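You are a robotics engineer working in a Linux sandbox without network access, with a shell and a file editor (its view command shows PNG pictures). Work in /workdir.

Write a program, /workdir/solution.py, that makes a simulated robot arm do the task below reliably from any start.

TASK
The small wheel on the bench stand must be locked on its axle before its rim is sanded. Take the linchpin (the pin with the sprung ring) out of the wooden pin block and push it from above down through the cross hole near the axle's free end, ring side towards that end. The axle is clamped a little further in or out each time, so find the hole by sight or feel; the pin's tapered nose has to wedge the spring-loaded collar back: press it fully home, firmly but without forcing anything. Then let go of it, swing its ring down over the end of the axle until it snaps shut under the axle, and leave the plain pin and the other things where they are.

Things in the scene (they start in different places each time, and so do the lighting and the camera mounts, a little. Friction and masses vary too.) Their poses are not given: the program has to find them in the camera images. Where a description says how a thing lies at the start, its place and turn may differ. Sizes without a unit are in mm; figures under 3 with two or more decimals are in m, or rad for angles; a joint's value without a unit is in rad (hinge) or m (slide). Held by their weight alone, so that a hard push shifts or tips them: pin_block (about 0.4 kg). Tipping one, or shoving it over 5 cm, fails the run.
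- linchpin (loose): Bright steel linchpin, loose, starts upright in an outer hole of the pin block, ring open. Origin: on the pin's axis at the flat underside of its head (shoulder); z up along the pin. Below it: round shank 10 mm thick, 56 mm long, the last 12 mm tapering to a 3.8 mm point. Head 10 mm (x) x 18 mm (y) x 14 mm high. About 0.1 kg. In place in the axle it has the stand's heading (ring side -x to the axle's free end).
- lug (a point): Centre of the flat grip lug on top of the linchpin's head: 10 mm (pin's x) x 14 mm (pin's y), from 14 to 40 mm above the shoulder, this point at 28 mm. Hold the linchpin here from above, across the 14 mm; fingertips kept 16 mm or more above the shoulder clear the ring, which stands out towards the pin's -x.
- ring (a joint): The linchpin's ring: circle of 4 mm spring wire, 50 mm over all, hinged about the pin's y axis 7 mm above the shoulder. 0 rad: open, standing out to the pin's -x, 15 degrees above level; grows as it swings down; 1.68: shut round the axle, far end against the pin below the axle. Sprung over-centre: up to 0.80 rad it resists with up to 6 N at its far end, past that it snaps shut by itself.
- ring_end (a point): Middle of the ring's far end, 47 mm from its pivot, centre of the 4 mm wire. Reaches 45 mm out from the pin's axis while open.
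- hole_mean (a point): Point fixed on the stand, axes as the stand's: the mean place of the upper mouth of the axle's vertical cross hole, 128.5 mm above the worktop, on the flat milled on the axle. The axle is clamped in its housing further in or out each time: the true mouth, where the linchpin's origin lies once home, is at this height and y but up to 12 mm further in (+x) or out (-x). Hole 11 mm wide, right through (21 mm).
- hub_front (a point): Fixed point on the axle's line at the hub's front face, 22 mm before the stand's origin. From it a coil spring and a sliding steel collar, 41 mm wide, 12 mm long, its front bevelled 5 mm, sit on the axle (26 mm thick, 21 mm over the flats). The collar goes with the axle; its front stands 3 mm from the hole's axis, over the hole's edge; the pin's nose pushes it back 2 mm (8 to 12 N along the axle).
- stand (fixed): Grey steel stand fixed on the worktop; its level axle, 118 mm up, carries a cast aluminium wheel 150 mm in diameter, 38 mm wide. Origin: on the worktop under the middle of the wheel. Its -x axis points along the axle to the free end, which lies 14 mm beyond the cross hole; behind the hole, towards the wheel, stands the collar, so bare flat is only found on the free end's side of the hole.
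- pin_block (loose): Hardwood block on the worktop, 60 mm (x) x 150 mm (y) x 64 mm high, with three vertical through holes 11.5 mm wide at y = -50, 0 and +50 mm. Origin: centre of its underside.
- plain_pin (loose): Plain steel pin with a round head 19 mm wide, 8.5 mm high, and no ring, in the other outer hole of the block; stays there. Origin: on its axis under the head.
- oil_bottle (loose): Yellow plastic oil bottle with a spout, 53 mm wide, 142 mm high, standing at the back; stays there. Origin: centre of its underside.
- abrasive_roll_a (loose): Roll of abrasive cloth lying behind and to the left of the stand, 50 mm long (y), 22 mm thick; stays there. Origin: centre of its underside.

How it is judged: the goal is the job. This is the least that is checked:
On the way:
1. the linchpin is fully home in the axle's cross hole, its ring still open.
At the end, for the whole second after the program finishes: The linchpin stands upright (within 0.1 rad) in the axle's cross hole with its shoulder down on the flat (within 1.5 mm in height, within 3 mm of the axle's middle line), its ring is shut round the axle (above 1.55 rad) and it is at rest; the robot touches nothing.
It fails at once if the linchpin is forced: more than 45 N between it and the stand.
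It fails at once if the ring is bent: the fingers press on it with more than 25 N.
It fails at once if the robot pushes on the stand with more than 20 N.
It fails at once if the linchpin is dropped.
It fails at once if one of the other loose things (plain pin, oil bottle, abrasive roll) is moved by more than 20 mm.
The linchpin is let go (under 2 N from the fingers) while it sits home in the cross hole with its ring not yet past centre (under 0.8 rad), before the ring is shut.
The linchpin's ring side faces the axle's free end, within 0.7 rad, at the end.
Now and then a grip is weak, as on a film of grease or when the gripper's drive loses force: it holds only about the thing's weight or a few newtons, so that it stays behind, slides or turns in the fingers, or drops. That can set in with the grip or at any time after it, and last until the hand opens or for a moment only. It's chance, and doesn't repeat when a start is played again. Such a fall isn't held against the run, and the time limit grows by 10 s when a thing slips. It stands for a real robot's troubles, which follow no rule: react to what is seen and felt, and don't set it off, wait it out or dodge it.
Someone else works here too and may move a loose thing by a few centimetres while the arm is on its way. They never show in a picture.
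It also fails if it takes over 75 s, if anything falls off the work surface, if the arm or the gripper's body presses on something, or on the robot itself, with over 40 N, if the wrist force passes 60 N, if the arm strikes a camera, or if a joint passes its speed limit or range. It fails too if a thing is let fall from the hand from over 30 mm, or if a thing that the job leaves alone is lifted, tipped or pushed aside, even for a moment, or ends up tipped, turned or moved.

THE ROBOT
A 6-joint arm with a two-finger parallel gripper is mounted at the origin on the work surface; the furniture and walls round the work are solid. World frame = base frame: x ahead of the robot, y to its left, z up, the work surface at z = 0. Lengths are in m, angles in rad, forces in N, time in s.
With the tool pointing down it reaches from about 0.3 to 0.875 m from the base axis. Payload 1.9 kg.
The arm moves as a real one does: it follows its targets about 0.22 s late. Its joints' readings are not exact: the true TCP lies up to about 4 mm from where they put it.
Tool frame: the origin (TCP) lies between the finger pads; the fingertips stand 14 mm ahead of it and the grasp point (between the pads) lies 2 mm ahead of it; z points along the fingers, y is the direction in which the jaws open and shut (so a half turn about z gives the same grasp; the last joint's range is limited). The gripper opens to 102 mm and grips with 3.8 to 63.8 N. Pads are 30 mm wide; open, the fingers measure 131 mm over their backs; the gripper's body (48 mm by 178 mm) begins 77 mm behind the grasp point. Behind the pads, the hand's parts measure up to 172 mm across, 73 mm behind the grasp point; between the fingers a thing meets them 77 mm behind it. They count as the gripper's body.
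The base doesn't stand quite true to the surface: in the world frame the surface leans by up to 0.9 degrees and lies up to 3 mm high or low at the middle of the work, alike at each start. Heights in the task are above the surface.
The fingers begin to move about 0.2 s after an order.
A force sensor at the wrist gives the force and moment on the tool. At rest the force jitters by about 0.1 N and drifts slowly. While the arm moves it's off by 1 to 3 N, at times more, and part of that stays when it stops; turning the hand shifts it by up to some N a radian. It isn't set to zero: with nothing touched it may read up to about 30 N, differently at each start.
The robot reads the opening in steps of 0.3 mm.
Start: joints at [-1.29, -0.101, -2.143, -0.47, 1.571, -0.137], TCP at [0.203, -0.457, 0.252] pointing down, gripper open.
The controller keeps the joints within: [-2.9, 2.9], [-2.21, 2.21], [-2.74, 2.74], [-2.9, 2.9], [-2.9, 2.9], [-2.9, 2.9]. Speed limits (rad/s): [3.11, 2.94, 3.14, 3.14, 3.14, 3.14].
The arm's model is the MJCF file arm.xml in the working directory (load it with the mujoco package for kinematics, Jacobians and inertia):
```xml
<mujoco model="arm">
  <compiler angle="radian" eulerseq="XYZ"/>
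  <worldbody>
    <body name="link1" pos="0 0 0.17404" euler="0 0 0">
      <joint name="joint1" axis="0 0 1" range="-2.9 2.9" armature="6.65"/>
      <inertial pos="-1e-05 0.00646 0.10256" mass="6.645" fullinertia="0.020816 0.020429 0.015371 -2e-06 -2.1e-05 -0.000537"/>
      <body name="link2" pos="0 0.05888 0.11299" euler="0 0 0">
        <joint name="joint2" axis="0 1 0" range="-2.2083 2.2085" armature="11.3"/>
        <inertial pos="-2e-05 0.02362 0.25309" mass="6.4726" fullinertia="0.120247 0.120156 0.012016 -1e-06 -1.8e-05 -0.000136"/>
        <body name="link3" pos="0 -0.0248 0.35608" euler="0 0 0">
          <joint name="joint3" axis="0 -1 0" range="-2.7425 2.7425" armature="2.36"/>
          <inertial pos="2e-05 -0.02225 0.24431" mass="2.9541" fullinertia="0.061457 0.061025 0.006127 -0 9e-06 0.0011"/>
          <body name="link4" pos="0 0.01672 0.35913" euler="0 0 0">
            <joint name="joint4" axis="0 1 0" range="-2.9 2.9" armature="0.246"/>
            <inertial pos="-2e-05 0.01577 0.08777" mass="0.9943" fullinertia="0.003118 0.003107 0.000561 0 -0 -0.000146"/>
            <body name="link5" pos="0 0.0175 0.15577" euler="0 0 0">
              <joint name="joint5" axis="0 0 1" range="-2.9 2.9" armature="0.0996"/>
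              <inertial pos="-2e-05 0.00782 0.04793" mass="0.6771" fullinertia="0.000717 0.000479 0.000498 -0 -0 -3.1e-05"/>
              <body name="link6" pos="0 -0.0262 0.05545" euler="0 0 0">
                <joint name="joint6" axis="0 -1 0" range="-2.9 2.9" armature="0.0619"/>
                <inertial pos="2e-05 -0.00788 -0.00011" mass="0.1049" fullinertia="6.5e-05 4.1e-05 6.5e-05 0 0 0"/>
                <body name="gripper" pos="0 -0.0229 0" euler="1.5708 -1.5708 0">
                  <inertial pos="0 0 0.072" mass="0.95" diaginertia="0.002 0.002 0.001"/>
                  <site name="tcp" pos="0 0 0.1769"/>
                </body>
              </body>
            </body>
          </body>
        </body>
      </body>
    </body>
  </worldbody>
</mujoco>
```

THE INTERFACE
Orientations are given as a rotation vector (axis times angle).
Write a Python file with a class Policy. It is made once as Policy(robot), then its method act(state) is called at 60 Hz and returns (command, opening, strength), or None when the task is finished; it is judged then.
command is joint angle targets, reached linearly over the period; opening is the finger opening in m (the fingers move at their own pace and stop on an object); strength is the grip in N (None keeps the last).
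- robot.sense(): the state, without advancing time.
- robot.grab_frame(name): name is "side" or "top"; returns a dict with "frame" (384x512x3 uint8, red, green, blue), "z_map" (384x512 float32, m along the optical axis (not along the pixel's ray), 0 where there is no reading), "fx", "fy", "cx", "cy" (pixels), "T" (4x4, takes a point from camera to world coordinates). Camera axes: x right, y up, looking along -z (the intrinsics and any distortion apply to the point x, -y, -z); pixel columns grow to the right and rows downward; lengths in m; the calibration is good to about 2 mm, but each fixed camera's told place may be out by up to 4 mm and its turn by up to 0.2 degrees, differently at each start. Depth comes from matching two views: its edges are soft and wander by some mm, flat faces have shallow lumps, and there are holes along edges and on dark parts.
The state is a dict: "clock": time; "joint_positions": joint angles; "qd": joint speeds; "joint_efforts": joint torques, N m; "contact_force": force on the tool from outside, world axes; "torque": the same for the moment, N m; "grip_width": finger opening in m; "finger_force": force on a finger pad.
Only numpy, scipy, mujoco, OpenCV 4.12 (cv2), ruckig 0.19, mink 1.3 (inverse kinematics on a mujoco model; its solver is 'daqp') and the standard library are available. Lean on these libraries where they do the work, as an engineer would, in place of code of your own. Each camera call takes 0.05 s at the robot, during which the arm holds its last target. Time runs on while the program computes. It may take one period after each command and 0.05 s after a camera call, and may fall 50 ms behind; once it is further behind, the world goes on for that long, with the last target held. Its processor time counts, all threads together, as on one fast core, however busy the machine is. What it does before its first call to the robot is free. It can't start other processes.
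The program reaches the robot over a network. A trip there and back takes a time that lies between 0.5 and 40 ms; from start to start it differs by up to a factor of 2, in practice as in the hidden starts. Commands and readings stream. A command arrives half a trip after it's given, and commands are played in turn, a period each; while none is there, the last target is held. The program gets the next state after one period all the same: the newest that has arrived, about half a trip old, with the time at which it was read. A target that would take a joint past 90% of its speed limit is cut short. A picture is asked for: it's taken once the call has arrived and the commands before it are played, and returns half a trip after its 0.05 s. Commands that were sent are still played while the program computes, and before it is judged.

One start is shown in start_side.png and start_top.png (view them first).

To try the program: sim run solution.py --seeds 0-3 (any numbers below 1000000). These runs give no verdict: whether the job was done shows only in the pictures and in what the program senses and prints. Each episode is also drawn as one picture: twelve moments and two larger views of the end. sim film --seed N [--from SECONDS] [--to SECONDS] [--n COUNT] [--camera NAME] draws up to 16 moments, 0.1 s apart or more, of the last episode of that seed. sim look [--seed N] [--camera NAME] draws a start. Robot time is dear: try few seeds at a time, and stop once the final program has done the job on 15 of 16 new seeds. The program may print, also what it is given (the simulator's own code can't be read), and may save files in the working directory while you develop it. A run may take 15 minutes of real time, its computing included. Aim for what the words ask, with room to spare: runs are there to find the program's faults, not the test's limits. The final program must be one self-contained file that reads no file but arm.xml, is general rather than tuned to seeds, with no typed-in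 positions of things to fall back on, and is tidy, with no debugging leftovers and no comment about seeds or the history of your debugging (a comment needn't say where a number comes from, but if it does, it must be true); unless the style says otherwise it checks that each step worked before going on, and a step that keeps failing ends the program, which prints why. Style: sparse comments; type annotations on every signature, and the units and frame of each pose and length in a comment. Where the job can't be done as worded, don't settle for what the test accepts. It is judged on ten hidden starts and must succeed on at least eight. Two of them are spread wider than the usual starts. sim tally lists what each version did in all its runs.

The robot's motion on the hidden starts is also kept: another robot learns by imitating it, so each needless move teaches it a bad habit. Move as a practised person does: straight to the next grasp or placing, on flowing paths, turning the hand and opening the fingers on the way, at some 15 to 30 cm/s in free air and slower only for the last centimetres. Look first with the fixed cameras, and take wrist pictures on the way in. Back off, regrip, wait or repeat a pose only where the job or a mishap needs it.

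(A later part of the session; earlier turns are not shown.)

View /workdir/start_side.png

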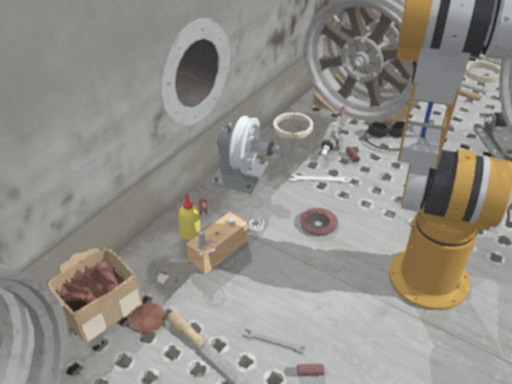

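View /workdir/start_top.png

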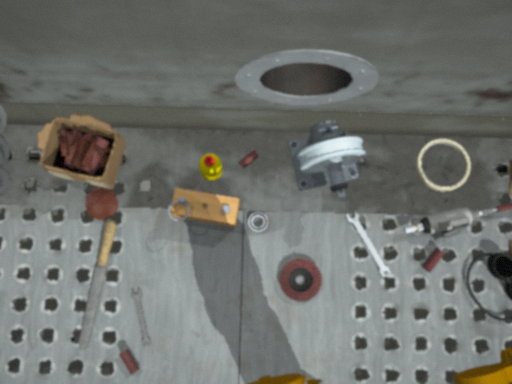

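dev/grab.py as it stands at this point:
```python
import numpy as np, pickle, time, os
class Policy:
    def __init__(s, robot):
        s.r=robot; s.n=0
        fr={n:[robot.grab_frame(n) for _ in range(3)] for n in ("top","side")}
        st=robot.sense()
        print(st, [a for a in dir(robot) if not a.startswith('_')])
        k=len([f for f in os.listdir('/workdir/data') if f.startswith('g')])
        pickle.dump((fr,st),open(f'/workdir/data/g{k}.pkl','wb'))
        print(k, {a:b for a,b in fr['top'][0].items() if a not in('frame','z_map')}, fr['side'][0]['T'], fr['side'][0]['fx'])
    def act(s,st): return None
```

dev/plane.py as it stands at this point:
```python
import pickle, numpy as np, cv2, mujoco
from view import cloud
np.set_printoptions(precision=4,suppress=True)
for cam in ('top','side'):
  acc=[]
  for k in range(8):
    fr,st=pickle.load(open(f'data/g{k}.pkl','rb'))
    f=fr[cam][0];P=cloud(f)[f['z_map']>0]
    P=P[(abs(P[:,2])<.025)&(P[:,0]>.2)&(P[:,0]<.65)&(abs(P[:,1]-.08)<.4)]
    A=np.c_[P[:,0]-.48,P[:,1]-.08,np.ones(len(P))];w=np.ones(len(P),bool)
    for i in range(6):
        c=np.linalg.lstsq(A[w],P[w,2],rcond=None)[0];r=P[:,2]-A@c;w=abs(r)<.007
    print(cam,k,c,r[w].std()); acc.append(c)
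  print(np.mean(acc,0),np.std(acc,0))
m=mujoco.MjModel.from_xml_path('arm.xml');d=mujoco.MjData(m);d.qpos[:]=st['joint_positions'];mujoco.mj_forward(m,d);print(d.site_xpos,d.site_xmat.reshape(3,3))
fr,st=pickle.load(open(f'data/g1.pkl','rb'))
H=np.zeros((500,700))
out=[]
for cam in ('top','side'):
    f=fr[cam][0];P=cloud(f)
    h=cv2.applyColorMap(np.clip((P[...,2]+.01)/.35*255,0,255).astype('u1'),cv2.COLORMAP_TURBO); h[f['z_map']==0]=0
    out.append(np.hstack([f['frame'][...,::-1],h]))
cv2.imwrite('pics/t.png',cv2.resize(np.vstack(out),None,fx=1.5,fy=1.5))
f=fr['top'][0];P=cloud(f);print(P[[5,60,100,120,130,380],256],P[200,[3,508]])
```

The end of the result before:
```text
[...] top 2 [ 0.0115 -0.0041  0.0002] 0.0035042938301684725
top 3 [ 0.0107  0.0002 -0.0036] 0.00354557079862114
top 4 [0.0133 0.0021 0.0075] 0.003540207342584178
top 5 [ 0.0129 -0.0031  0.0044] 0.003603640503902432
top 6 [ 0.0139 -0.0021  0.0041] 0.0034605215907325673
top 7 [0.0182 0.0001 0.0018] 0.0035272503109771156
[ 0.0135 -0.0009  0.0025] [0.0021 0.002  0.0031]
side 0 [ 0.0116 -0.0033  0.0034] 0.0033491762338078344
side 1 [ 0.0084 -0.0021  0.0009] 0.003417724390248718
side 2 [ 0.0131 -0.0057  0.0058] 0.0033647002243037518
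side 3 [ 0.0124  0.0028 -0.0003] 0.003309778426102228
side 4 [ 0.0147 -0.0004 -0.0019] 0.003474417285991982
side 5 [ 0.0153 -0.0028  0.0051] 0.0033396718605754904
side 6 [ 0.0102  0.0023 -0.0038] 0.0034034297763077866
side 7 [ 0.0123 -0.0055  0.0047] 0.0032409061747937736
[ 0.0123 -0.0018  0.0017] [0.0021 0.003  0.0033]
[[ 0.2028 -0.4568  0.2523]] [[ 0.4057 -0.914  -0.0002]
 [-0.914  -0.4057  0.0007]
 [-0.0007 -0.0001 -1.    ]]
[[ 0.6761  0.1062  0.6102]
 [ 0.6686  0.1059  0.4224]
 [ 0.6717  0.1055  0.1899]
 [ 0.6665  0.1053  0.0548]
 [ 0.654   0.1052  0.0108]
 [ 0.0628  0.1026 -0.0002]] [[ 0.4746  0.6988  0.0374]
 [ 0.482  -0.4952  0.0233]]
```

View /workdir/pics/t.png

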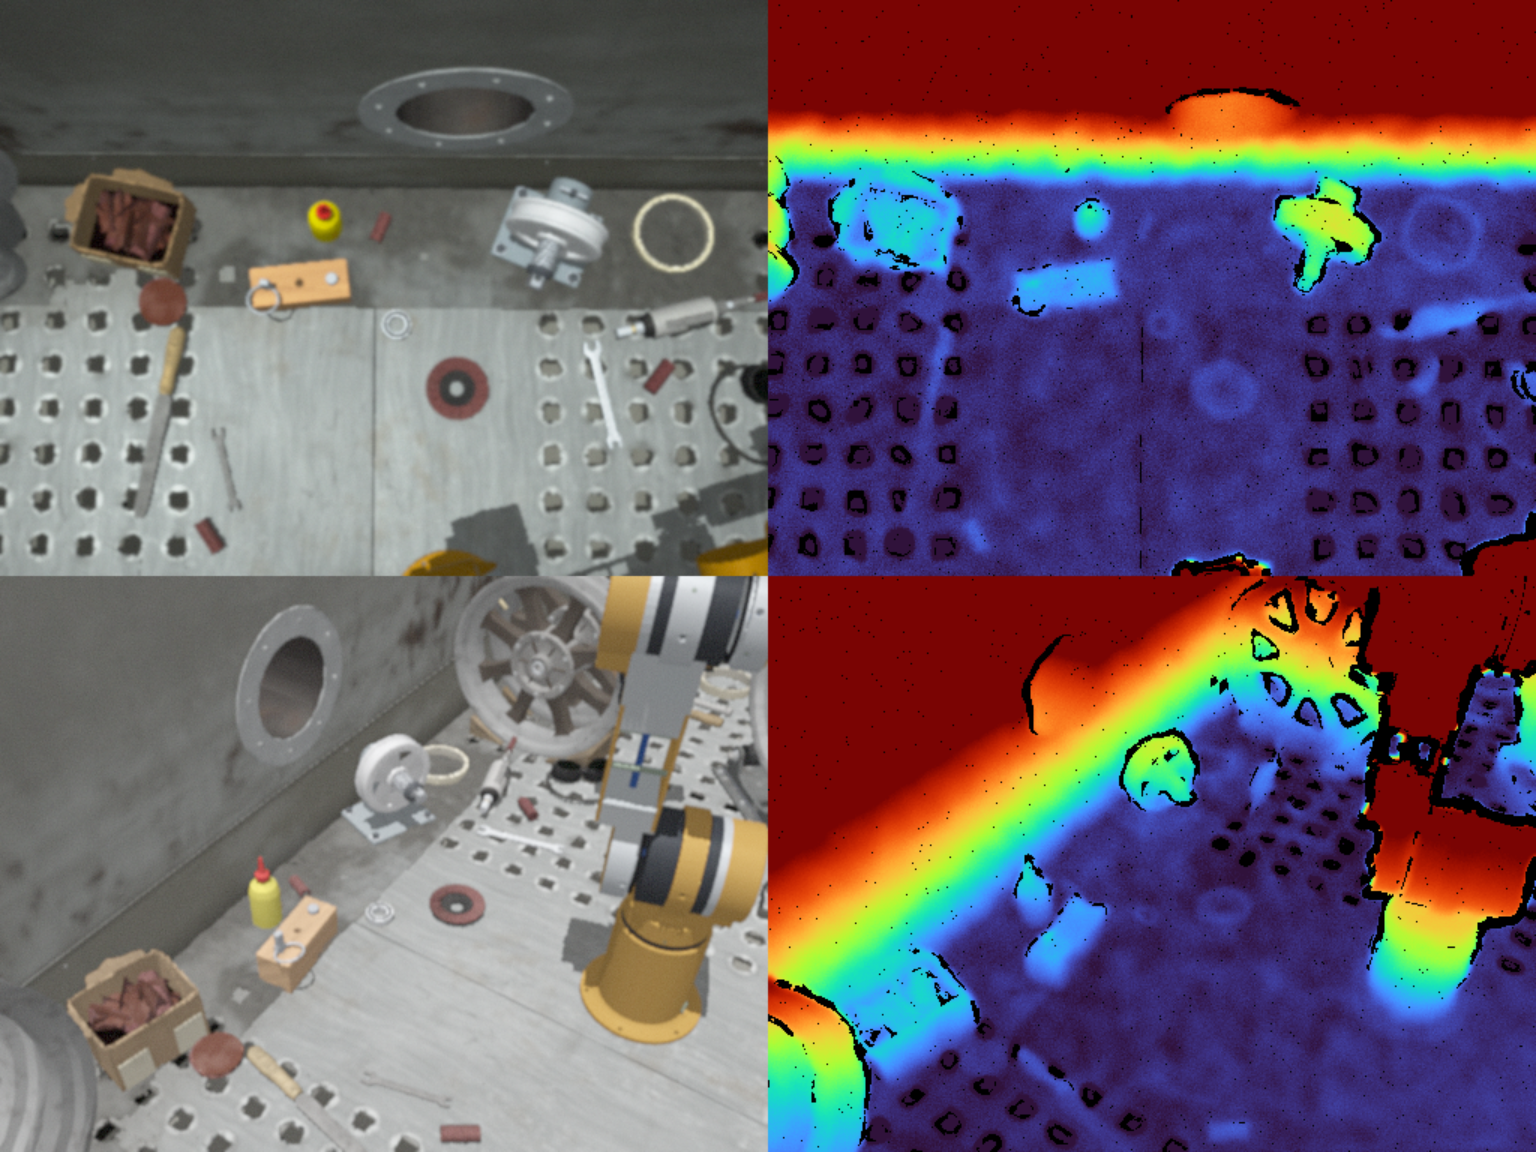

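```bash
cd /workdir; cat > dev/percept.py <<'E'
from __future__ import annotations
import numpy as np, cv2
from scipy.optimize import least_squares
from scipy.spatial.transform import Rotation as Rot
Array=np.ndarray
MM=1e-3

def rot_z(yaw):
    c,s=np.cos(yaw),np.sin(yaw)
    return np.array([[c,-s,0],[s,c,0],[0,0,1.]])

class View:
    def __init__(s,f):
        s.rgb=f['frame'].astype(np.float32); s.depth=f['z_map']
        s.R=f['T'][:3,:3]; s.eye=f['T'][:3,3]
        s.f=np.array([f['fx'],-f['fy']]); s.c=np.array([f['cx'],f['cy']])
        v,u=np.mgrid[:s.depth.shape[0],:s.depth.shape[1]].astype(np.float32)
        rays=np.dstack([(u-s.c[0])/s.f[0],(v-s.c[1])/s.f[1],-np.ones_like(u)])
        s.cloud=(rays*s.depth[...,None])@s.R.T+s.eye
        s.cloud[s.depth<=0]=np.nan
    def project(s,P):
        c=(P-s.eye)@s.R
        return s.c+s.f*c[...,:2]/-c[...,2:]
    def sample(s,img,P):
        uv=s.project(P).astype(np.float32).reshape(-1,P.shape[-2],2)
        return cv2.remap(img,uv,None,cv2.INTER_LINEAR,borderMode=cv2.BORDER_REPLICATE).reshape(P.shape[:-1]+img.shape[2:])

def fit_table(views):
    P=np.vstack([v.cloud[::4,::4].reshape(-1,3) for v in views])
    r=np.hypot(P[:,0],P[:,1]); P=P[(abs(P[:,2])<.025)&(r>.25)&(r<.7)&(P[:,0]>.15)]
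    A=np.c_[P[:,:2],np.ones(len(P))]; w=np.ones(len(P),bool)
    for _ in range(6):
        c=np.linalg.lstsq(A[w],P[w,2],rcond=None)[0]; w=abs(P[:,2]-A@c)<.007
    return c

def grid(xs,ys,zs): return np.stack(np.meshgrid(xs,ys,zs),-1).reshape(-1,3)*MM
def arc(r,n=16,a0=0,a1=2*np.pi):
    a=np.linspace(a0,a1,n,endpoint=False); return r*np.cos(a),r*np.sin(a)
def disc_x(x,r,z=0,n=16):
    a,b=arc(r,n); return np.c_[np.full(n,x),a,b+z]*MM
def disc_z(z,r,y=0,n=16):
    a,b=arc(r,n); return np.c_[a,b+y,np.full(n,z)]*MM
def place(P,pose):
    """pose (...,4)"""
    pose=np.asarray(pose); c,s=np.cos(pose[...,3:]),np.sin(pose[...,3:])
    return np.stack([c*P[:,0]-s*P[:,1]+pose[...,0:1],s*P[:,0]+c*P[:,1]+pose[...,1:2],P[:,2]+pose[...,2:3]],-1)
def heights(v,table):
    h=v.cloud[...,2]-v.cloud[...,:2]@table[:2]-table[2]
    return h.astype(np.float32)
def poses_at(xy,table,yaws):
    p=np.c_[xy,xy@table[:2]+table[2]]
    return np.c_[np.repeat(p,len(yaws),0),np.tile(yaws,len(p))]
def thin(xy,cell):
    return np.unique(np.round(xy/cell),axis=0)*cell

def find_stand(v,table):
    h=heights(v,table); hf=np.nan_to_num(h,nan=-1)
    hf=np.where(hf<-.5,cv2.medianBlur(np.maximum(hf,0),5),hf)
    y=np.linspace(-55,55,7)
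    tread=np.vstack([np.c_[np.full(7,x),y,118+np.sqrt(75**2-y**2)] for x in(-10,10)])*MM
    axle=grid([-35,-45,-55,-65],[-5,5],[133])
    free=np.vstack([grid([-32,32],[-45,-30,30,45],[175]),grid([-55,-70],[-30,30],[125]),grid([0],[-88,88],[125])])
    def score(p):
        s=0
        for P in(tread,axle): s=s+np.exp(-((v.sample(hf,place(P,p))-P[:,2])/.02)**2).mean(-1)
        return (s+np.clip((free[:,2]-v.sample(hf,place(free,p)))/.04,0,1).mean(-1))/3
    flat=cv2.dilate(hf,np.ones((9,9)))<.215
    xy=thin(v.cloud[(abs(h-.19)<.015)&flat][:,:2],.008)
    c=poses_at(xy,table,np.arange(-np.pi,np.pi,.15)); c=c[:30000]
    best=c[np.argmax(score(c))]
    return best,score(best[None])[0],len(c)

def refine_wheel(v,pose):
    g=cv2.GaussianBlur(v.rgb.mean(2),(0,0),.6)
    a=np.linspace(-1,1,25)
    rim=np.c_[0*a,75*np.sin(a),118+75*np.cos(a)]*MM
    d=np.stack(np.meshgrid(np.arange(-10,10.1,1)*MM,[0],[0],np.arange(-.24,.241,.01)),-1).reshape(-1,4)
    c=np.c_[pose[:3]+d[:,:3]@rot_z(pose[3]).T,pose[3]+d[:,3]]
    s=0
    for x in(-1,1):
        s=s+np.clip(v.sample(g,place(rim+[x*.0175,0,0],c))-v.sample(g,place(rim+[x*.0215,0,0],c)),-40,40).mean(-1)
    return c[np.argmax(s)],s.max()

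def cover(px,uv,blur):
    hull=cv2.convexHull(uv.astype(np.float32),returnPoints=False)[:,0]
    a=uv[hull]; e=np.roll(a,-1,0)-a
    n=np.c_[e[:,1],-e[:,0]]/(np.linalg.norm(e,axis=1)[:,None]+1e-9)
    return np.clip(.5-(px@n.T-(n*a).sum(1)).max(1)/blur,0,1)

def stub(x):
    p=disc_x(x,13,0,24); p[:,2]=np.clip(p[:,2],-.0105,.0105)-.0105; return p
hole=disc_z(0,5.5); hole[:,0]=np.minimum(hole[:,0],.003)
AXLE=[(np.vstack([disc_x(15,16,-10.5),disc_x(34,16,-10.5)]),.7),
 (np.vstack([disc_x(15,20.5,-10.5),disc_x(8,20.5,-10.5)]),.3),
 (np.vstack([disc_x(8,20.5,-10.5),disc_x(3,15.5,-10.5)]),.25),
 (np.vstack([stub(3),stub(-14)]),.5),
 (stub(-14),.4),
 (grid([-14,3],[-8.5,8.5],[0]),.9),
 (hole,.25)]

SS=2
class Patch:
    def __init__(s,v,parts,pose,margin=5,sigma=.9):
        s.v=v;s.parts=parts;s.sigma=sigma
        uv=v.project(place(np.vstack([p for p,_ in parts]),pose))
        lo=np.floor(uv.min(0)).astype(int)-margin; hi=np.ceil(uv.max(0)).astype(int)+margin
        s.lo=lo; s.img=v.rgb[lo[1]:hi[1],lo[0]:hi[0]]; s.shape=s.img.shape[:2]
        y,x=np.mgrid[:s.shape[0],:s.shape[1]]; s.px=np.c_[x.ravel(),y.ravel()]+lo
    def layers(s,pose):
        left=np.ones(len(s.px)); L=[]
        for P,_ in s.parts[::-1]:
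            m=cover(s.px,s.v.project(place(P,pose)),1.)
            L.append(m*left); left=left*(1-m)
        L=np.stack(L[::-1]+[left],-1).reshape(*s.shape,-1)
        return cv2.GaussianBlur(L,(0,0),s.sigma,borderType=cv2.BORDER_REPLICATE)
    def prepare(s,pose):
        L=s.layers(pose); out=(L[...,-1]>.95).astype(np.float32)
        num=sum(cv2.GaussianBlur(np.dstack([s.img,np.ones(s.shape,np.float32)])*out[...,None],(0,0),g)*w for g,w in((1.2,1),(5,.01)))
        s.bg=num[...,:3]/(num[...,3:]+1e-9)
        s.w=np.clip((1-L[...,-1])*1.6-.1,0,1)
    def residual(s,pose,show=False):
        L=s.layers(pose); w=s.w.reshape(-1,1)
        b=(s.img-L[...,-1:]*s.bg).reshape(-1,3); A=L[...,:-1].reshape(len(b),-1)
        prior=np.array([g for _,g in s.parts])[:,None]*220
        col=np.linalg.solve((A*w).T@(A*w)+.05*np.eye(A.shape[1]),(A*w).T@(b*w)+.05*prior)
        if show: return (A@col).reshape(s.img.shape)+L[...,-1:]*s.bg
        return ((b-A@col)*w)[w[:,0]>0].ravel()
    def fit(s,pose,free=(0,1)):
        pose=np.array(pose); free=list(free); sc=np.array([MM,MM,MM,.03])[free]
        for _ in range(3):
            s.prepare(pose)
            def f(d):
                p=pose.copy(); p[free]+=(d-10)*sc; return s.residual(p)
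            r=least_squares(f,np.full(len(free),10.),diff_step=.01,loss='soft_l1',f_scale=8,max_nfev=5,xtol=2e-3)
            pose[free]+=(r.x-10)*sc
        return pose,np.sqrt(np.mean(r.fun**2))

def find_hole(v,stand):
    g=v.rgb.mean(2)
    d=grid(np.arange(-110,-50,1.),np.arange(-8,8.1,1),[128.5])
    c=np.c_[place(d,stand),np.full(len(d),stand[3])]
    bright=grid([-11,-8],[-5,0,5],[0]); spring=grid([21,25],[-5,0,5],[5])
    dark=np.vstack([grid([9,12],[-12,-6,0,6,12],[8]),grid([-1,1],[0],[0]),grid([5],[-14,14],[0])])
    s=v.sample(g,place(bright,c)).mean(-1)+.5*v.sample(g,place(spring,c)).mean(-1)-1.5*v.sample(g,place(dark,c)).mean(-1)
    return c[np.argmax(s)],s.max()

def wood(v):
    r,g,b=cv2.split(v.rgb); return np.clip(((r-b)/(r+g+b+30)-.03)/.14,0,1)*(g>.6*r)*(b>.18*r).astype(np.float32)

if __name__=='__main__':
    import pickle,time,sys
    np.set_printoptions(precision=4,suppress=True)
    rows=[]
    for k in range(8):
        fr,st=pickle.load(open(f'data/g{k}.pkl','rb'))
        t=time.time(); top,side=View(fr['top'][0]),View(fr['side'][0]); table=fit_table([top,side]); t1=time.time()
        p,s,n=find_stand(top,table); p2,s2=refine_wheel(top,p); t2=time.time()
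        h0,hs=find_hole(top,p2); row=[]; res=[]
        for v in(top,side):
            pa=Patch(v,AXLE,h0,7); h,e=pa.fit(h0); res.append((h,e))
            row+=[cv2.resize(x.clip(0,255).astype('u1')[...,::-1],(240,240),interpolation=cv2.INTER_CUBIC) for x in(pa.img,pa.residual(h,True))]
        rows.append(np.hstack(row))
        h=res[0][0]
        print(k,table,p,round(s,2),n,p2[3].round(3),round(s2),'hole',h0[:2],round(hs),res[0][0][:3],round(res[0][1],1),'side-top',(res[1][0]-h)[:2]*1e3,round(res[1][1],1),'rel',rot_z(p2[3]).T@(h-p2)[:3]*1e3,np.diff([t,t1,t2,time.time()]))
    cv2.imwrite('pics/t.png',np.hstack([np.vstack(rows[:4]),np.vstack(rows[4:])]))
E
OMP_NUM_THREADS=1 python dev/percept.py
```

View /workdir/pics/t.png

```text
0 [ 0.0134  0.     -0.0039] [ 0.552  -0.016   0.0035  0.4584] 0.79 8106 0.378 65 hole [ 0.4804 -0.0525] 125 [ 0.4811 -0.0537  0.132 ] 11.6 side-top [-1.8606 -2.7067] 16.1 rel [-86.7919  -9.3725 128.5   ] [0.0246 0.0209 0.0831]
1 [ 0.0127 -0.0018 -0.0028] [ 0.568  -0.144   0.0046 -0.2916] 0.85 9954 -0.362 67 hole [ 0.4982 -0.1193] 145 [ 0.4988 -0.1199  0.1331] 9.3 side-top [-10.1761  17.3249] 10.6 rel [-79.2231  -2.3549 128.5   ] [0.0202 0.0235 0.0824]
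2 [ 0.0123 -0.0021 -0.0035] [ 0.528  -0.088   0.0032  0.1584] 0.84 9282 0.088 60 hole [ 0.451  -0.1026] 158 [ 0.4507 -0.1032  0.1317] 12.2 side-top [-0.8895  3.4537] 15.7 rel [-81.3762  -8.5688 128.5   ] [0.0104 0.0226 0.0803]
3 [ 0.0145  0.0023 -0.0088] [ 0.56   -0.096  -0.0009 -0.2916] 0.77 9240 -0.302 69 hole [ 0.4957 -0.0771] 147 [ 0.496  -0.0773  0.1276] 12.8 side-top [-0.0913 11.3086] 9.6 rel [-65.6738  -1.1181 128.5   ] [0.0115 0.0214 0.0828]
4 [ 0.017  -0.0029 -0.0027] [ 0.576  -0.048   0.0072 -0.1416] 0.73 9576 -0.162 72 hole [ 0.5122 -0.0417] 185 [ 0.5109 -0.042   0.1357] 15.2 side-top [-3.8008  9.8116] 18.4 rel [-63.2319  -4.5484 128.5   ] [0.0087 0.0224 0.0751]
5 [ 0.0139 -0.0034 -0.0015] [ 0.504  -0.064   0.0057  0.0084] 0.8 8820 -0.082 54 hole [ 0.4307 -0.0648] 155 [ 0.4307 -0.0653  0.1342] 10.9 side-top [-4.6805 10.6888] 13.9 rel [-74.9038  -7.4603 128.5   ] [0.0112 0.0211 0.0734]
6 [ 0.0137 -0.0044 -0.0039] [ 0.576  -0.104   0.0044 -0.4416] 0.81 8316 -0.332 70 hole [ 0.5114 -0.0828] 171 [ 0.5112 -0.0828  0.1329] 13.2 side-top [-0.7284 11.8469] 12.9 rel [-68.1874  -1.0257 128.5   ] [0.0089 0.0204 0.0784]
7 [ 0.0174  0.0004 -0.0051] [ 0.568  -0.032   0.0048 -0.1416] 0.76 8400 -0.212 67 hole [ 0.4968 -0.0206] 145 [ 0.4968 -0.0204  0.1333] 10.8 side-top [-4.8402  8.5812] 13.8 rel [-75.0026  -3.8341 128.5   ] [0.0099 0.0202 0.0739]
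```

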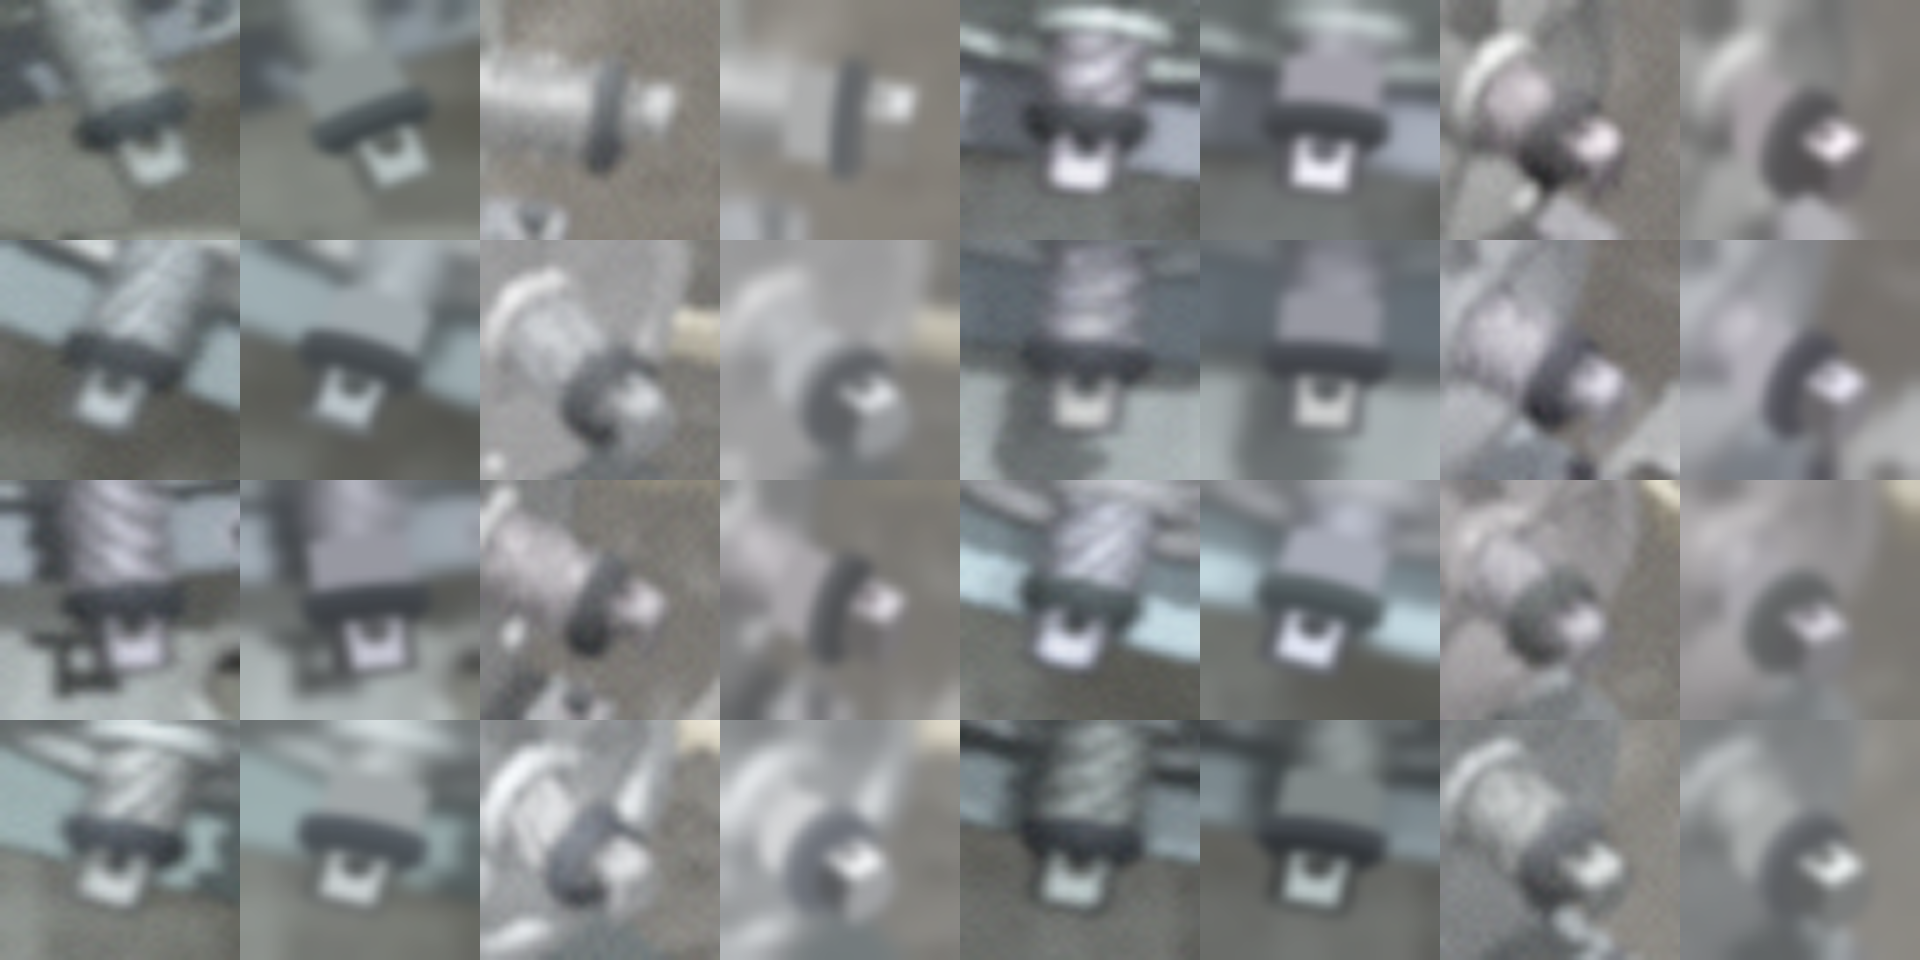

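```bash
cd /workdir; cat > dev/percept2.py <<'E'
from percept import *
BLOCK=[(grid([-30,30],[-75,75],[0,64]),.5),(grid([-30,30],[-75,75],[64]),.8),(disc_z(64,5.75),.2)]
def ring_pts(angle=0,n=24):
    a,b=arc(23,n); e=np.radians(15)-angle
    return np.c_[-(24+a)*np.cos(e),b,7+(24+a)*np.sin(e)]*MM
def find_block(v,table):
    h=np.nan_to_num(heights(v,table)); w=wood(v)
    m=cv2.GaussianBlur(w,(0,0),1)
    solid=cv2.GaussianBlur(w*(abs(h-.064)<.018),(0,0),3)
    xy=thin(v.cloud[(solid>.7)&(v.depth>0)][:,:2],.008)
    c=poses_at(xy,table,np.arange(-np.pi/2,np.pi/2,.15))
    inside=grid([-22,0,22],[-66,-25,25,66],[64]); outside=np.vstack([grid([-48,48],[-50,0,50],[64]),grid([-15,15],[-92,92],[64])])
    s=v.sample(solid,place(inside,c)).mean(-1)-v.sample(m,place(outside,c)).mean(-1)
    return c[np.argmax(s)],s.max(),len(c)
def find_ring(v,block):
    blue=v.rgb[...,2]; ridge=blue-cv2.morphologyEx(blue,cv2.MORPH_OPEN,np.ones((5,5)))
    xyz=place(grid([0],[-50,50],[64]),block)
    yaws=np.arange(-np.pi,np.pi,.03)
    c=np.c_[np.repeat(xyz,len(yaws),0),np.tile(yaws,2)]
    s=np.sqrt(v.sample(ridge,place(ring_pts(),c))).mean(-1)
    return c[np.argmax(s)],s.max(),s.reshape(2,-1).max(1).min()
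if __name__=='__main__':
    import pickle,time,sys
    np.set_printoptions(precision=4,suppress=True)
    rows=[]
    for k in range(8):
        fr,st=pickle.load(open(f'data/g{k}.pkl','rb'))
        top,side=View(fr['top'][0]),View(fr['side'][0]); table=fit_table([top,side]); row=[];R=[]
        for v in(top,side):
            t=time.time()
            p,s,n=find_block(v,table);t1=time.time()
            pa=Patch(v,BLOCK,p,7); b,e=pa.fit(p,(0,1,3));t2=time.time()
            pin,sr,so=find_ring(v,b);R.append(pin)
            print(k,p,round(s,2),n,b,round(e,1),pin,sr.round(1),so.round(1),np.diff([t,t1,t2,time.time()]))
            a,m=[cv2.resize(x.clip(0,255).astype('u1')[...,::-1],(240,240),interpolation=cv2.INTER_CUBIC) for x in(pa.img,pa.residual(b,True))]
            for u in (v.project(place(ring_pts(),pin))-pa.lo+.5)*240/np.array(pa.shape[::-1]): cv2.circle(a,tuple(u.astype(int)),1,(0,0,255))
            row+=[a,m]
        print('   diff',(R[1]-R[0])*1e3)
        rows.append(np.hstack(row))
    cv2.imwrite('pics/t.png',np.hstack([np.vstack(rows[:4]),np.vstack(rows[4:])]))
E
OMP_NUM_THREADS=1 python dev/percept2.py
```

View /workdir/pics/t.png

```text
0 [ 0.44    0.232   0.002  -0.5208] 0.61 4683 [ 0.4452  0.2297  0.002  -0.456 ] 15.8 [ 0.4232  0.1848  0.066  -0.4416] 5.0 2.0 [0.0071 0.0801 0.0009]
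0 [0.56   0.224  0.0036 0.5292] 0.17 1827 [0.5688 0.2283 0.0036 0.4912] 24.3 [ 0.5924  0.1842  0.0676 -0.4716] 2.3 2.3 [0.0042 0.0661 0.0009]
   diff [169.146   -0.5751   1.6028 -30.    ]
1 [0.496  0.24   0.003  0.2292] 0.66 4137 [0.5    0.2356 0.003  0.1114] 16.4 [ 0.4944  0.2853  0.067  -0.2016] 5.3 2.0 [0.0064 0.0703 0.0009]
1 [0.592  0.536  0.0037 1.2792] 0.17 1449 [0.5971 0.5415 0.0037 1.223 ] 24.8 [0.55   0.5585 0.0677 2.4984] 3.4 2.8 [0.0039 0.1042 0.0009]
   diff [  55.6433  273.2488    0.6739 2700.    ]
2 [ 0.456   0.28    0.0016 -0.0708] 0.62 3927 [ 0.457   0.2789  0.0016 -0.0079] 14.7 [ 0.4574  0.3289  0.0656 -0.0816] 3.6 2.3 [0.0061 0.0525 0.0009]
2 [0.584  0.2    0.0033 0.5292] 0.17 1092 [0.5887 0.1783 0.0033 0.6391] 23.4 [ 0.6185  0.1382  0.0673 -0.8916] 3.4 2.0 [0.0036 0.0653 0.0008]
   diff [ 161.1868 -190.727     1.7411 -810.    ]
3 [ 0.504   0.248  -0.001  -0.3708] 0.7 4263 [ 0.5084  0.2444 -0.001  -0.4534] 19.4 [ 0.5303  0.2894  0.063  -0.7116] 6.6 2.0 [0.0065 0.0616 0.0009]
3 [ 0.576   0.2    -0.      1.2792] 0.15 1029 [ 0.5884  0.1942 -0.      0.7276] 31.9 [ 0.6216  0.1568  0.064  -0.4716] 2.9 1.6 [0.0035 0.0766 0.0008]
   diff [  91.3186 -132.5161    0.9315  240.    ]
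4 [ 0.4     0.304   0.0032 -0.5208] 0.63 4032 [ 0.4026  0.3051  0.0032 -0.4964] 14.0 [ 0.4264  0.349   0.0672 -0.7116] 4.1 1.8 [0.006  0.0654 0.0009]
4 [ 0.624   0.48    0.0065 -0.2208] 0.26 2856 [ 0.6302  0.4754  0.0065 -0.2172] 28.3 [ 0.641   0.5243  0.0705 -1.0416] 3.9 2.7 [0.0052 0.1126 0.0009]
   diff [ 214.5261  175.2385    3.294  -330.    ]
5 [ 0.592   0.152   0.0062 -0.0708] 0.43 1911 [ 0.5997  0.1513  0.0062 -0.0728] 17.3 [0.6033 0.2011 0.0702 0.1284] 5.1 2.1 [0.0043 0.0473 0.0009]
5 [0.6    0.536  0.005  1.2792] 0.18 1281 [0.6045 0.5383 0.005  1.2122] 26.3 [0.5576 0.5558 0.069  3.0084] 3.7 2.8 [0.0038 0.0633 0.0009]
   diff [ -45.6981  354.7157   -1.1995 2880.    ]
6 [ 0.504   0.224   0.002  -0.5208] 0.56 2982 [ 0.5078  0.2267  0.002  -0.5662] 14.9 [ 0.481   0.1846  0.066  -0.5916] 5.8 2.2 [0.0051 0.0705 0.0008]
6 [0.6    0.536  0.0019 1.2792] 0.21 2163 [0.6015 0.5375 0.0019 1.2064] 23.2 [0.5548 0.5553 0.0659 2.4384] 3.6 3.3 [0.0043 0.0892 0.0009]
   diff [  73.8301  370.7487   -0.06   3030.    ]
7 [0.52   0.312  0.0041 0.5292] 0.68 3402 [0.5239 0.3121 0.0041 0.4581] 18.3 [0.546  0.2673 0.0681 0.3084] 5.2 2.0 [0.0056 0.0822 0.0009]
7 [0.584  0.208  0.0052 0.5292] 0.19 1470 [0.6017 0.1917 0.0052 0.7811] 37.3 [ 0.5665  0.2272  0.0692 -0.5916] 3.3 2.6 [0.0039 0.0619 0.0009]
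   diff [  20.5215  -40.0832    1.0694 -900.    ]
```

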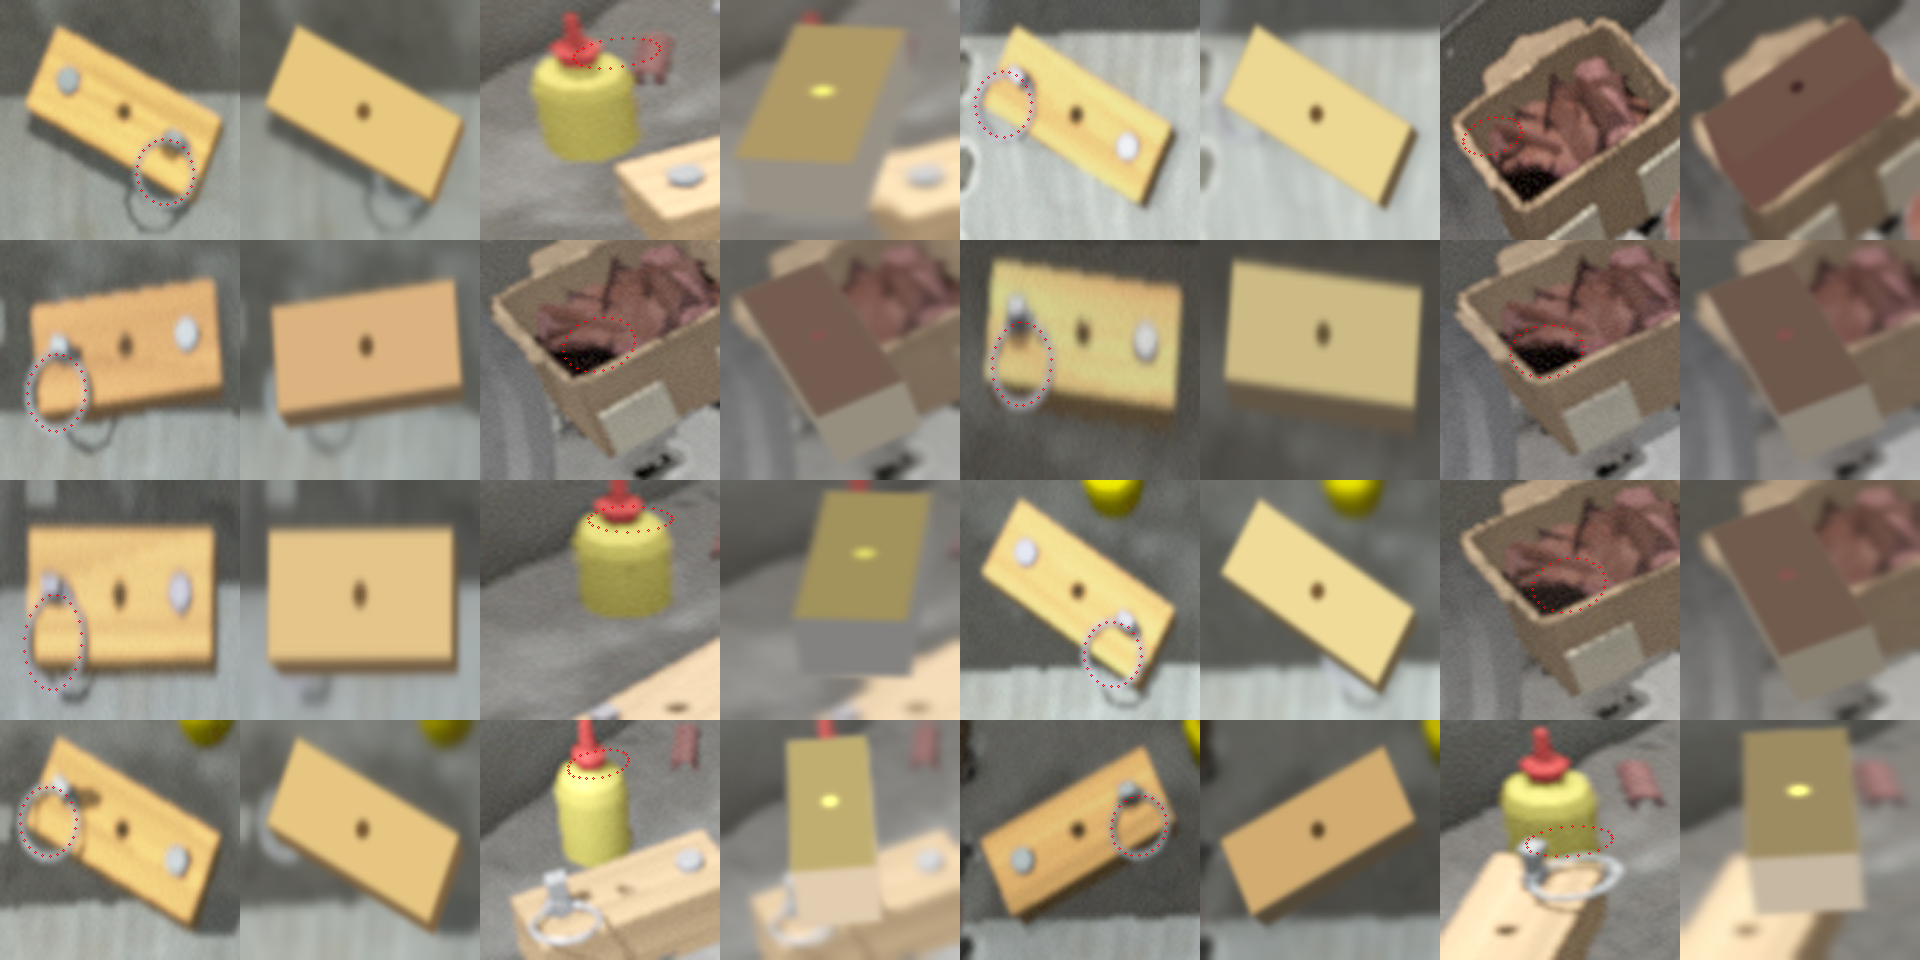

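```bash
cd /workdir; cat > dev/exp1_body.py <<'E'
import mujoco, mink, ruckig, pickle, os
DT=1/60
class Policy:
    def __init__(s,robot):
        s.m=mujoco.MjModel.from_xml_path('arm.xml'); s.cfg=mink.Configuration(s.m); s.d=mujoco.MjData(s.m)
        s.task=mink.FrameTask('tcp','site',1.,.3)
        s.r=robot; s.st=robot.sense(); s.cfg.update(s.st['joint_positions'])
        s.log=[];s.pics=[]; s.open=.1;s.grip=20;s.legs=[]; s.tilt=np.eye(3)
        p,R=s.fk(s.st['joint_positions']); s.base=np.r_[p,np.arctan2(R[1,0],R[0,0])]; s.goal=s.base.copy(); s.cmd=s.base.copy()
        s.gen=s.run(); s.tag=''
    def fk(s,q):
        s.d.qpos[:]=q; mujoco.mj_kinematics(s.m,s.d); return s.d.site_xpos[0].copy(),s.d.site_xmat[0].reshape(3,3).copy()
    def snap(s,tag):
        fr={n:s.r.grab_frame(n) for n in('top','side')}; s.pics.append((tag,fr,s.r.sense(),s.cmd.copy())); return View(fr['top']),View(fr['side'])
    def move(s,goal,v,a=1.):
        d=np.array(goal)-s.goal; L=max(np.linalg.norm(d[:3]),abs(d[3])*.15,1e-5)
        i=ruckig.InputParameter(1); i.target_position=[L];i.max_velocity=[v];i.max_acceleration=[a];i.max_jerk=[8*a]
        tr=ruckig.Trajectory(1); ruckig.Ruckig(1).calculate(i,tr); s.legs.append([tr,0.,d/L,d]); s.goal=np.array(goal)
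    def wait(s,t=0):
        while s.legs: yield
        for _ in range(int(t*60)): yield
    def act(s,st):
        s.st=st
        try: next(s.gen)
        except StopIteration:
            pickle.dump((s.log,s.pics,s.info),open(f'/workdir/data/e_{s.info["hole"][1]:.4f}.pkl','wb')); return None
        c=0
        for l in list(s.legs):
            l[1]+=DT
            if l[1]>=l[0].duration: s.base=s.base+l[3]; s.legs=[x for x in s.legs if x is not l]
            else: c=c+l[0].at_time(l[1])[0][0]*l[2]
        s.cmd=s.base+c
        R=rot_z(s.cmd[3])@np.diag([1,-1,-1.])
        s.task.set_target(mink.SE3.from_rotation_and_translation(mink.SO3.from_matrix(R),s.cmd[:3]))
        for _ in range(2): s.cfg.integrate_inplace(mink.solve_ik(s.cfg,[s.task],DT,'daqp',1e-9),DT)
        s.log.append((s.tag,st,s.cmd.copy(),s.fk(st['joint_positions'])[0],s.open))
        return s.cfg.q.copy(),s.open,s.grip
    def run(s):
        top,side=s.snap('start'); table=fit_table([top,side])
        p,_,_=find_stand(top,table); p,_=refine_wheel(top,p); h0,_=find_hole(top,p); hole,_=Patch(top,AXLE,h0,7).fit(h0)
        b,_,_=find_block(top,table); b,_=Patch(top,BLOCK,b,7).fit(b,(0,1,3)); pin,_,_=find_ring(top,b)
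        s.info=dict(hole=hole,pin=pin,block=b,table=table,stand=p); print(s.info)
        up=lambda p,z: p+[0,0,z,0]
        s.tag='go'; s.open=.05; s.move(up(pin,.16),.3); yield from s.wait(.4); s.snap('high')
        s.move(up(pin,.07),.2); yield from s.wait(.5); s.snap('hover')
        s.tag='down'; s.move(up(pin,.036),.05); yield from s.wait(.6); s.snap('around')
        s.tag='close'; s.grip=8
        for o in np.arange(.04,.008,-.0004):
            s.open=o; yield
        yield from s.wait(.5); s.grip=50;s.open=0; yield from s.wait(.5); s.snap('gripped')
        s.tag='lift'; s.move(up(pin,.036+.075),.06); yield from s.wait(.5); s.snap('lifted')
        s.tag='carry'; s.move(up(hole,.2),.25); yield from s.wait(.4); s.snap('over')
        s.move(up(hole,.036+.056+.02),.15); yield from s.wait(.7); s.snap('above')
        s.tag='touch'; f0=s.st['contact_force'].copy(); s.move(up(hole,.036+.056+.012),.02); yield from s.wait(.3)
        while np.linalg.norm(s.st['contact_force']-f0)<9 and s.base[2]>hole[2]+.03:
            s.base[2]-=.005*DT; yield
        s.tag='hold'; yield from s.wait(1); s.snap('touch')
E
mk(){ (sed '/^if __name__/,$d' dev/percept.py; sed '1d;/^if __name__/,$d' dev/percept2.py; cat dev/exp1_body.py) > dev/exp1.py; }; mk; sim run dev/exp1.py --seeds 0-2; ls data
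```

```text
seed 0: ran (24.48 s, 0.28 s of it while the program computed)
  peaks (forces smoothed over 0.04 s; joint_speed as a share of its limit): {'wrist_N': 9.92, 'joint_speed': 0.27}
  printed:
    {'hole': array([ 0.49880203, -0.11989172,  0.13319588, -0.36159265]), 'pin': array([ 0.49439116,  0.28527234,  0.06710608, -0.20159265]), 'block': array([0.49995251, 0.23558259, 0.00310608, 0.11145756]), 'table': array([ 0.01282648, -0.00173515, -0.00283942]), 'stand': array([ 0.57374672, -0.14572487,  0.00469588, -0.36159265])}
seed 1: ran (23.43 s, 0.22 s of it while the program computed)
  peaks (forces smoothed over 0.04 s; joint_speed as a share of its limit): {'wrist_N': 9.48, 'joint_speed': 0.37}
  printed:
    {'hole': array([ 0.4811836 , -0.05363835,  0.13180924,  0.38840735]), 'pin': array([ 0.42322587,  0.18478744,  0.0659122 , -0.44159265]), 'block': array([ 0.44524347,  0.2296787 ,  0.0019122 , -0.45599062]), 'table': array([ 0.01277912,  0.00013798, -0.00374263]), 'stand': array([ 0.55827731, -0.01290236,  0.00330924,  0.38840735])}
seed 2: ran (23.54 s, 0.26 s of it while the program computed)
  peaks (forces smoothed over 0.04 s; joint_speed as a share of its limit): {'wrist_N': 9.05, 'joint_speed': 0.26}
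  printed:
    {'hole': array([ 0.4960806 , -0.07732671,  0.12717142, -0.30159265]), 'pin': array([ 0.53037615,  0.28939789,  0.06268612, -0.71159265]), 'block': array([ 0.50847201,  0.24445116, -0.00131388, -0.4534648 ]), 'table': array([ 0.01307696,  0.00217154, -0.00844321]), 'stand': array([ 0.56      , -0.096     , -0.00132858, -0.30159265])}
seed 0 drawn, picture: /workdir/pics/film_11_0.png
seed 1 drawn, picture: /workdir/pics/film_11_1.png
seed 2 drawn, picture: /workdir/pics/film_11_2.png
3 run
e_-0.0536.pkl
e_-0.0773.pkl
e_-0.1199.pkl
g0.pkl
g1.pkl
g2.pkl
g3.pkl
g4.pkl
g5.pkl
g6.pkl
g7.pkl
```

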